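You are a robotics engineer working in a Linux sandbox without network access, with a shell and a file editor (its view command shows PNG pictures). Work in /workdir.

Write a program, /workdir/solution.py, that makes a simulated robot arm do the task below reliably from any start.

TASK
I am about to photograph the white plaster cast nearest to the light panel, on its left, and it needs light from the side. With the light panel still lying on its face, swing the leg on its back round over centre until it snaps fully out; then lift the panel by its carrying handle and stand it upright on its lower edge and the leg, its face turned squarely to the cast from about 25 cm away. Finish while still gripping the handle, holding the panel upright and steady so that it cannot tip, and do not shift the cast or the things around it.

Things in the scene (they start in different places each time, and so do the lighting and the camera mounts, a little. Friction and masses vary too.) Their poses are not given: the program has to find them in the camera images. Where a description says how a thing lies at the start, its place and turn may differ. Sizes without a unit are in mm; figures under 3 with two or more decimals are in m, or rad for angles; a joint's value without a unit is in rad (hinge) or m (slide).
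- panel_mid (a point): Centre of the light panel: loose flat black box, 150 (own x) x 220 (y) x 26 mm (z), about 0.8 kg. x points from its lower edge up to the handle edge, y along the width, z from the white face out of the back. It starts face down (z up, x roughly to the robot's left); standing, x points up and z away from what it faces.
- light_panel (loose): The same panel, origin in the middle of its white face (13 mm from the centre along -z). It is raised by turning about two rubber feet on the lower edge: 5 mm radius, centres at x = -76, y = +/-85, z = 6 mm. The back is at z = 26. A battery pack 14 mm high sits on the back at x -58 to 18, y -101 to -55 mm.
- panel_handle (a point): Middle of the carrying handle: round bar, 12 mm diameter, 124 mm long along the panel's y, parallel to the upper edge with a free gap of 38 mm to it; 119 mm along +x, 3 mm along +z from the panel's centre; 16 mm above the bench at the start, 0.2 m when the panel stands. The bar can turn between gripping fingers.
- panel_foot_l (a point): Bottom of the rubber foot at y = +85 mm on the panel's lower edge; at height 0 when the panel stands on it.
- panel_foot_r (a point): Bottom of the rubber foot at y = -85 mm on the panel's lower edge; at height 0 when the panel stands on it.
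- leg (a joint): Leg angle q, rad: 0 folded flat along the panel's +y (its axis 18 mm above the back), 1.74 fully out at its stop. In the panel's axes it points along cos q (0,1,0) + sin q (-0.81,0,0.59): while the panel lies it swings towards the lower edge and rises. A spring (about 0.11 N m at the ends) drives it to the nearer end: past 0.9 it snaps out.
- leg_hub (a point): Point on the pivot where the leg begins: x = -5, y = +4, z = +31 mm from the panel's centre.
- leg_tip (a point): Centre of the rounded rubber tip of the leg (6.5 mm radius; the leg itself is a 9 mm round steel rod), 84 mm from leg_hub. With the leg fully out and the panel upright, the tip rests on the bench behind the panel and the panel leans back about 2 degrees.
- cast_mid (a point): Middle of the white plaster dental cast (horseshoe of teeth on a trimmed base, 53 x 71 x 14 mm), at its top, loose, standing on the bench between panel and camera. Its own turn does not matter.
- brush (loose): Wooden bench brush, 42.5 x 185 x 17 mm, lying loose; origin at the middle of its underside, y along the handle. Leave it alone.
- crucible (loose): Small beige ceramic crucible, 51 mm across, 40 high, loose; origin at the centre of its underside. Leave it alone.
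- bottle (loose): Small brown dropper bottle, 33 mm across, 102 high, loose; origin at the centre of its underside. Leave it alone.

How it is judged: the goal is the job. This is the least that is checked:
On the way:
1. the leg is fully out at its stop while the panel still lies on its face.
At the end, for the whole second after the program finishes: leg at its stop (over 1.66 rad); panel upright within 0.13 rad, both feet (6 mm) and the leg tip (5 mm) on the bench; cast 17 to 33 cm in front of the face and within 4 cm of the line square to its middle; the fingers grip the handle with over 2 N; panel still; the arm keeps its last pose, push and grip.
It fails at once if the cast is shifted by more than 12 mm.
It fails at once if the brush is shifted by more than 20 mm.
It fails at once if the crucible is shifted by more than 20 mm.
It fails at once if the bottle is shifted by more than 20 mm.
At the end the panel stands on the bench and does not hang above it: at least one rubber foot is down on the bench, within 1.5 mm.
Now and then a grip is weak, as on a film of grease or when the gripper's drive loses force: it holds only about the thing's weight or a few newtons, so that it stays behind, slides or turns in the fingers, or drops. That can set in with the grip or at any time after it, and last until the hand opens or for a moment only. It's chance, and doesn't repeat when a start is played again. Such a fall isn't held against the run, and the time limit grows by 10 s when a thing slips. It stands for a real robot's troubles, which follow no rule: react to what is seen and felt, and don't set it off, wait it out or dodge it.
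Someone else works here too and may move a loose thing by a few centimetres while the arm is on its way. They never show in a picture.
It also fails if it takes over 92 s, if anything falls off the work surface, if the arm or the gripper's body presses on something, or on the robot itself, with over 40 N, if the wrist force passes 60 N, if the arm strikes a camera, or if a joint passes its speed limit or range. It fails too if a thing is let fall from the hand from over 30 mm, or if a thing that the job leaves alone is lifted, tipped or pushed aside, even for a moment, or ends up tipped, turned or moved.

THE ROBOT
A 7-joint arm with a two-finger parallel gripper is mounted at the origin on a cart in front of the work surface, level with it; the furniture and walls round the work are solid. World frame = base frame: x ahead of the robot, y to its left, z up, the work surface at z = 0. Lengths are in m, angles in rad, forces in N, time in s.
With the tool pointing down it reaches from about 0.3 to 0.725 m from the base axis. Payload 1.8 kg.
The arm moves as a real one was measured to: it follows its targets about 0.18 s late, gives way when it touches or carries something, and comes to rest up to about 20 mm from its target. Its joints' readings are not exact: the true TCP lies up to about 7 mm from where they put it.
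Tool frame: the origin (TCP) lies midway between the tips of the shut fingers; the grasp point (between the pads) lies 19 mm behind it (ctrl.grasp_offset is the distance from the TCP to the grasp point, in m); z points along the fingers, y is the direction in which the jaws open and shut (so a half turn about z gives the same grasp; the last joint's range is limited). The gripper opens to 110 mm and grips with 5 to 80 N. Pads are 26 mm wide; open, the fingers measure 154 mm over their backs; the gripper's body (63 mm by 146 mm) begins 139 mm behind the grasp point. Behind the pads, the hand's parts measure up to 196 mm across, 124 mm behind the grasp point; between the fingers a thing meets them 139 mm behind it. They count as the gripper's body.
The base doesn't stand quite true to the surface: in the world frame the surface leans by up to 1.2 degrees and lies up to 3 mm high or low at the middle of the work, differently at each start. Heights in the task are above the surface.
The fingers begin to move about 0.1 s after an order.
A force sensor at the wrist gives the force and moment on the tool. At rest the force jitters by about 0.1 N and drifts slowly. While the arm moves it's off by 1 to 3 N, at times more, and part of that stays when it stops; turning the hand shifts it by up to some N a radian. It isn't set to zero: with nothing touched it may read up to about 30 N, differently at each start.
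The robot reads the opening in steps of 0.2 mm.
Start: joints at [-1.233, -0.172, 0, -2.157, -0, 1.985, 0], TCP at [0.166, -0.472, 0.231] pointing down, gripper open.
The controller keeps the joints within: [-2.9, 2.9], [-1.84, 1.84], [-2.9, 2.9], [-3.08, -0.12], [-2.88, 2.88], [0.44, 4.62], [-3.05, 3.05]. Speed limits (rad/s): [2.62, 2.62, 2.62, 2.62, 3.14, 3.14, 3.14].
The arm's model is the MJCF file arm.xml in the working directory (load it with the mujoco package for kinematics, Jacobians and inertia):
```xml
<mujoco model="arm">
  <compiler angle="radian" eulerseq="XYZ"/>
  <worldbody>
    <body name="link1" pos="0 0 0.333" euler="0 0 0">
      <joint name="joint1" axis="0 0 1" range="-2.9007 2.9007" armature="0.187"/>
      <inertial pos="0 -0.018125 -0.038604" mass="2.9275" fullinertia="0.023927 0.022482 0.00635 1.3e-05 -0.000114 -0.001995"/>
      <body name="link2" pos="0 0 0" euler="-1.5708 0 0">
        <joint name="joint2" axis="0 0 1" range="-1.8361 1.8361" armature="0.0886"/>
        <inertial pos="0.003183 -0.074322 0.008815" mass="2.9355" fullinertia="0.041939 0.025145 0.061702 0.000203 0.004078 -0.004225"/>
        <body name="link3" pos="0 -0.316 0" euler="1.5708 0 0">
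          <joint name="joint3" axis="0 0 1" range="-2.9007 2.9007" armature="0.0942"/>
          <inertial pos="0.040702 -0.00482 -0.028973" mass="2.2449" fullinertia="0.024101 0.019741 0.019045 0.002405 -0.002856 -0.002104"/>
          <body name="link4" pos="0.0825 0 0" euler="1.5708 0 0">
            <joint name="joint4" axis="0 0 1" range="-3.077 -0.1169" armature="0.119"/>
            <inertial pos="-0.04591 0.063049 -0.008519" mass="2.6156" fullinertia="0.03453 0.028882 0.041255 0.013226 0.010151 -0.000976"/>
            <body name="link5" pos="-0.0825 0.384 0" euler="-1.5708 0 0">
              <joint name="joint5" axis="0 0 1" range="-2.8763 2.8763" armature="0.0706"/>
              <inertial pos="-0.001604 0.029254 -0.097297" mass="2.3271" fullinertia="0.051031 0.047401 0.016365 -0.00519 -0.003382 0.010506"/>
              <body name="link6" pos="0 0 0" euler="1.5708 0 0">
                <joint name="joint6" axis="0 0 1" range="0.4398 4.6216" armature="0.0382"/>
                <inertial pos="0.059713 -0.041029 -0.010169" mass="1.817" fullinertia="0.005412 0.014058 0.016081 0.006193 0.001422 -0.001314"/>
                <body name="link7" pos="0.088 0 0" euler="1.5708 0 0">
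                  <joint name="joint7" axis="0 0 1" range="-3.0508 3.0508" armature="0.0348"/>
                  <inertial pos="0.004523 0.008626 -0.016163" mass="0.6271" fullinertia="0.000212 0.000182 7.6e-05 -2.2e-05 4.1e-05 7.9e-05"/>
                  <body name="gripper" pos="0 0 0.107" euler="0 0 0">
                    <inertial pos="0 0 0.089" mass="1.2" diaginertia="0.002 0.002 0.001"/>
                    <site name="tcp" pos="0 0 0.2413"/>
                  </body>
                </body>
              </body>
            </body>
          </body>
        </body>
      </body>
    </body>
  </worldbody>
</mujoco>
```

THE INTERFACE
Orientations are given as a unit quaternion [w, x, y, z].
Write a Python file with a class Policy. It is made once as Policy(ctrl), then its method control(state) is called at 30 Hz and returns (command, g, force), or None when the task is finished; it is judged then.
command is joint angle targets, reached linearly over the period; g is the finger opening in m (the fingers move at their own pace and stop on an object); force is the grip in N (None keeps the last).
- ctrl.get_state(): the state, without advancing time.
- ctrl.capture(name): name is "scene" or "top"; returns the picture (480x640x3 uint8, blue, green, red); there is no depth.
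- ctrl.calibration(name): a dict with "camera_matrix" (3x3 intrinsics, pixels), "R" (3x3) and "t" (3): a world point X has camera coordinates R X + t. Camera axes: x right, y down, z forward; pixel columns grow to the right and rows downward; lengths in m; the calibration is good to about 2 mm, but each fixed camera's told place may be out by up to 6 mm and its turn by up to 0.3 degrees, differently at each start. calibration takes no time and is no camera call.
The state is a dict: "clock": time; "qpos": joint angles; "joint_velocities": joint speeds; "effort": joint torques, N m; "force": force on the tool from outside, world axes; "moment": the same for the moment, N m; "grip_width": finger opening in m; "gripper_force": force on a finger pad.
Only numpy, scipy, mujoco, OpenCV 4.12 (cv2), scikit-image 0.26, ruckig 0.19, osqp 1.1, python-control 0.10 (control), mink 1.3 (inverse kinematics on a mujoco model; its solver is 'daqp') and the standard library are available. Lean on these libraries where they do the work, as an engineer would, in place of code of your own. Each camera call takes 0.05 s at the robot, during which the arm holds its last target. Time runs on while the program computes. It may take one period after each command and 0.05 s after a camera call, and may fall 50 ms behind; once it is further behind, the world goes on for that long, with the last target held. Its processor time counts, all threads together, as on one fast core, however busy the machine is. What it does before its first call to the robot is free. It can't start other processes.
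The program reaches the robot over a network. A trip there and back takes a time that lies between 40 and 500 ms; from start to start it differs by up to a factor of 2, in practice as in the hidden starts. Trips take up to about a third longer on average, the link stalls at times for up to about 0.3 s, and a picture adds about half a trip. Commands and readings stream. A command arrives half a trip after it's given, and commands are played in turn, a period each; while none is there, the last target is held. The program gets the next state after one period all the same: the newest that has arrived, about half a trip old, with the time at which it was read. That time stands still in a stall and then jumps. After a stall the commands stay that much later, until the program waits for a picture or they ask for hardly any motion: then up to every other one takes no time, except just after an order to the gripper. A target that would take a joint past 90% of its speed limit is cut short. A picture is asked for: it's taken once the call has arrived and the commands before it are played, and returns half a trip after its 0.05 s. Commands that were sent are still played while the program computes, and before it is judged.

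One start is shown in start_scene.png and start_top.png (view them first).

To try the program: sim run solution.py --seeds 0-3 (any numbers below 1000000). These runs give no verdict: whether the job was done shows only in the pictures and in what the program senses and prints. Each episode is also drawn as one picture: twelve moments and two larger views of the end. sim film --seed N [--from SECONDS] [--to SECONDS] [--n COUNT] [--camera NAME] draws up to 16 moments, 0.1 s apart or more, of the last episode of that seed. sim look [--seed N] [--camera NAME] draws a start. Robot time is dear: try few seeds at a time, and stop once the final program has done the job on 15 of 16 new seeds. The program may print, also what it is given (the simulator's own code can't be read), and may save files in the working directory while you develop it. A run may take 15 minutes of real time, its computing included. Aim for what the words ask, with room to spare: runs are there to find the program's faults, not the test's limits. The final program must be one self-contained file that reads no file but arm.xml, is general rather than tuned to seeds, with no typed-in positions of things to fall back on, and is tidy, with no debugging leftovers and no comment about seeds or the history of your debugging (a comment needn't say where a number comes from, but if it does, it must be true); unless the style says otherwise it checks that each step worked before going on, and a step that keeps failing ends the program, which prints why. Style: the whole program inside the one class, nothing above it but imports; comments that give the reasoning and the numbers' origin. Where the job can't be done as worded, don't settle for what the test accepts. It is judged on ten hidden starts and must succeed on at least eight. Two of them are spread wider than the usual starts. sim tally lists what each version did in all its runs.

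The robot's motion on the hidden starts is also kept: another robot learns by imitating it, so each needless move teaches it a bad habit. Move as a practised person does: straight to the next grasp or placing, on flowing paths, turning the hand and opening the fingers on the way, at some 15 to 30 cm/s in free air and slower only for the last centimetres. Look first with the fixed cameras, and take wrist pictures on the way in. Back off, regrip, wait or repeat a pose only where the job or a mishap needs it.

View /workdir/start_scene.png

View /workdir/start_top.png

```bash
cd /workdir; ls -la; cat arm.xml | head -5; sim --help; sim run --help; sim film --help; sim look --help; nproc
```

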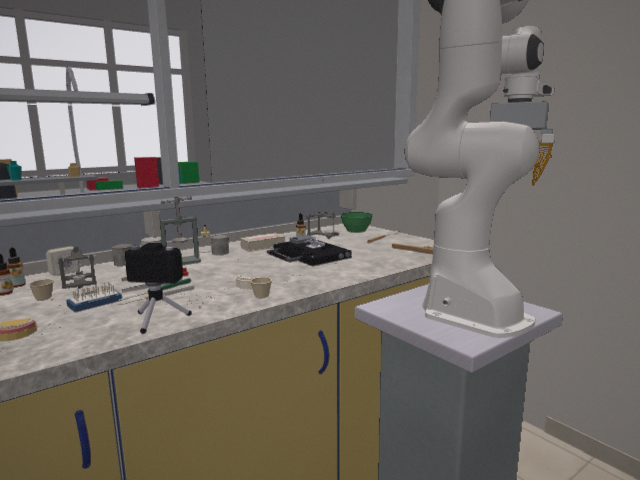

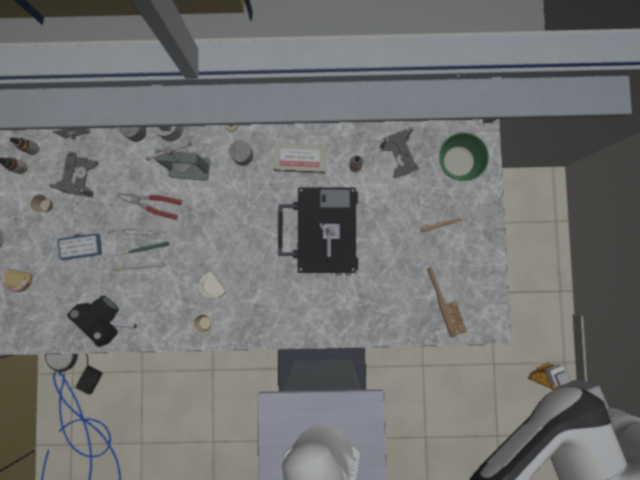

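```text
total 720
drwxr-xr-x  3 agent agent   4096 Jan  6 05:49 .
drwxr-xr-x 23 root  root    4096 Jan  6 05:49 ..
-rw-r--r--  1 agent agent   2521 Jan  1  1970 arm.xml
drwxr-xr-x  2 agent agent   4096 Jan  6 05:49 pics
-rw-r--r--  1 agent agent 418519 Jan  1  1970 start_scene.png
-rw-r--r--  1 agent agent 295707 Jan  1  1970 start_top.png
<mujoco model="arm">
  <compiler angle="radian" eulerseq="XYZ"/>
  <worldbody>
    <body name="link1" pos="0 0 0.333" euler="0 0 0">
      <joint name="joint1" axis="0 0 1" range="-2.9007 2.9007" armature="0.187"/>
usage: sim [-h] {run,look,film,tally} ...

positional arguments:
  {run,look,film,tally}

options:
  -h, --help            show this help message and exit
usage: sim run [-h] [--seeds SEEDS] [--film] program

positional arguments:
  program

options:
  -h, --help     show this help message and exit
  --seeds SEEDS
  --film
usage: sim film [-h] [--seed SEED] [--from START] [--to STOP] [--n N]
                [--camera CAMERA]

options:
  -h, --help       show this help message and exit
  --seed SEED
  --from START
  --to STOP
  --n N
  --camera CAMERA
usage: sim look [-h] [--seed SEED] [--camera CAMERA]

options:
  -h, --help       show this help message and exit
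  --seed SEED
  --camera CAMERA
4
```

```bash
cd /workdir; ls pics; for s in 0 1 2 3; do sim look --seed $s --camera top; done; sim look --seed 0; sim tally; ls pics; python3 -c "
import cv2
a=cv2.imread('start_top.png')[160:350,170:400]; cv2.imwrite('/tmp/a.png',cv2.resize(a,None,fx=5,fy=5,interpolation=cv2.INTER_CUBIC))
a=cv2.imread('start_scene.png')[200:310,210:380]; cv2.imwrite('/tmp/b.png',cv2.resize(a,None,fx=7,fy=7,interpolation=cv2.INTER_CUBIC))"
```

View /tmp/a.png

View /tmp/b.png

```text
picture: /workdir/pics/look_1.png
picture: /workdir/pics/look_2.png
picture: /workdir/pics/look_3.png
picture: /workdir/pics/look_4.png
picture: /workdir/pics/look_5.png
no runs yet
look_1.png
look_2.png
look_3.png
look_4.png
look_5.png
```

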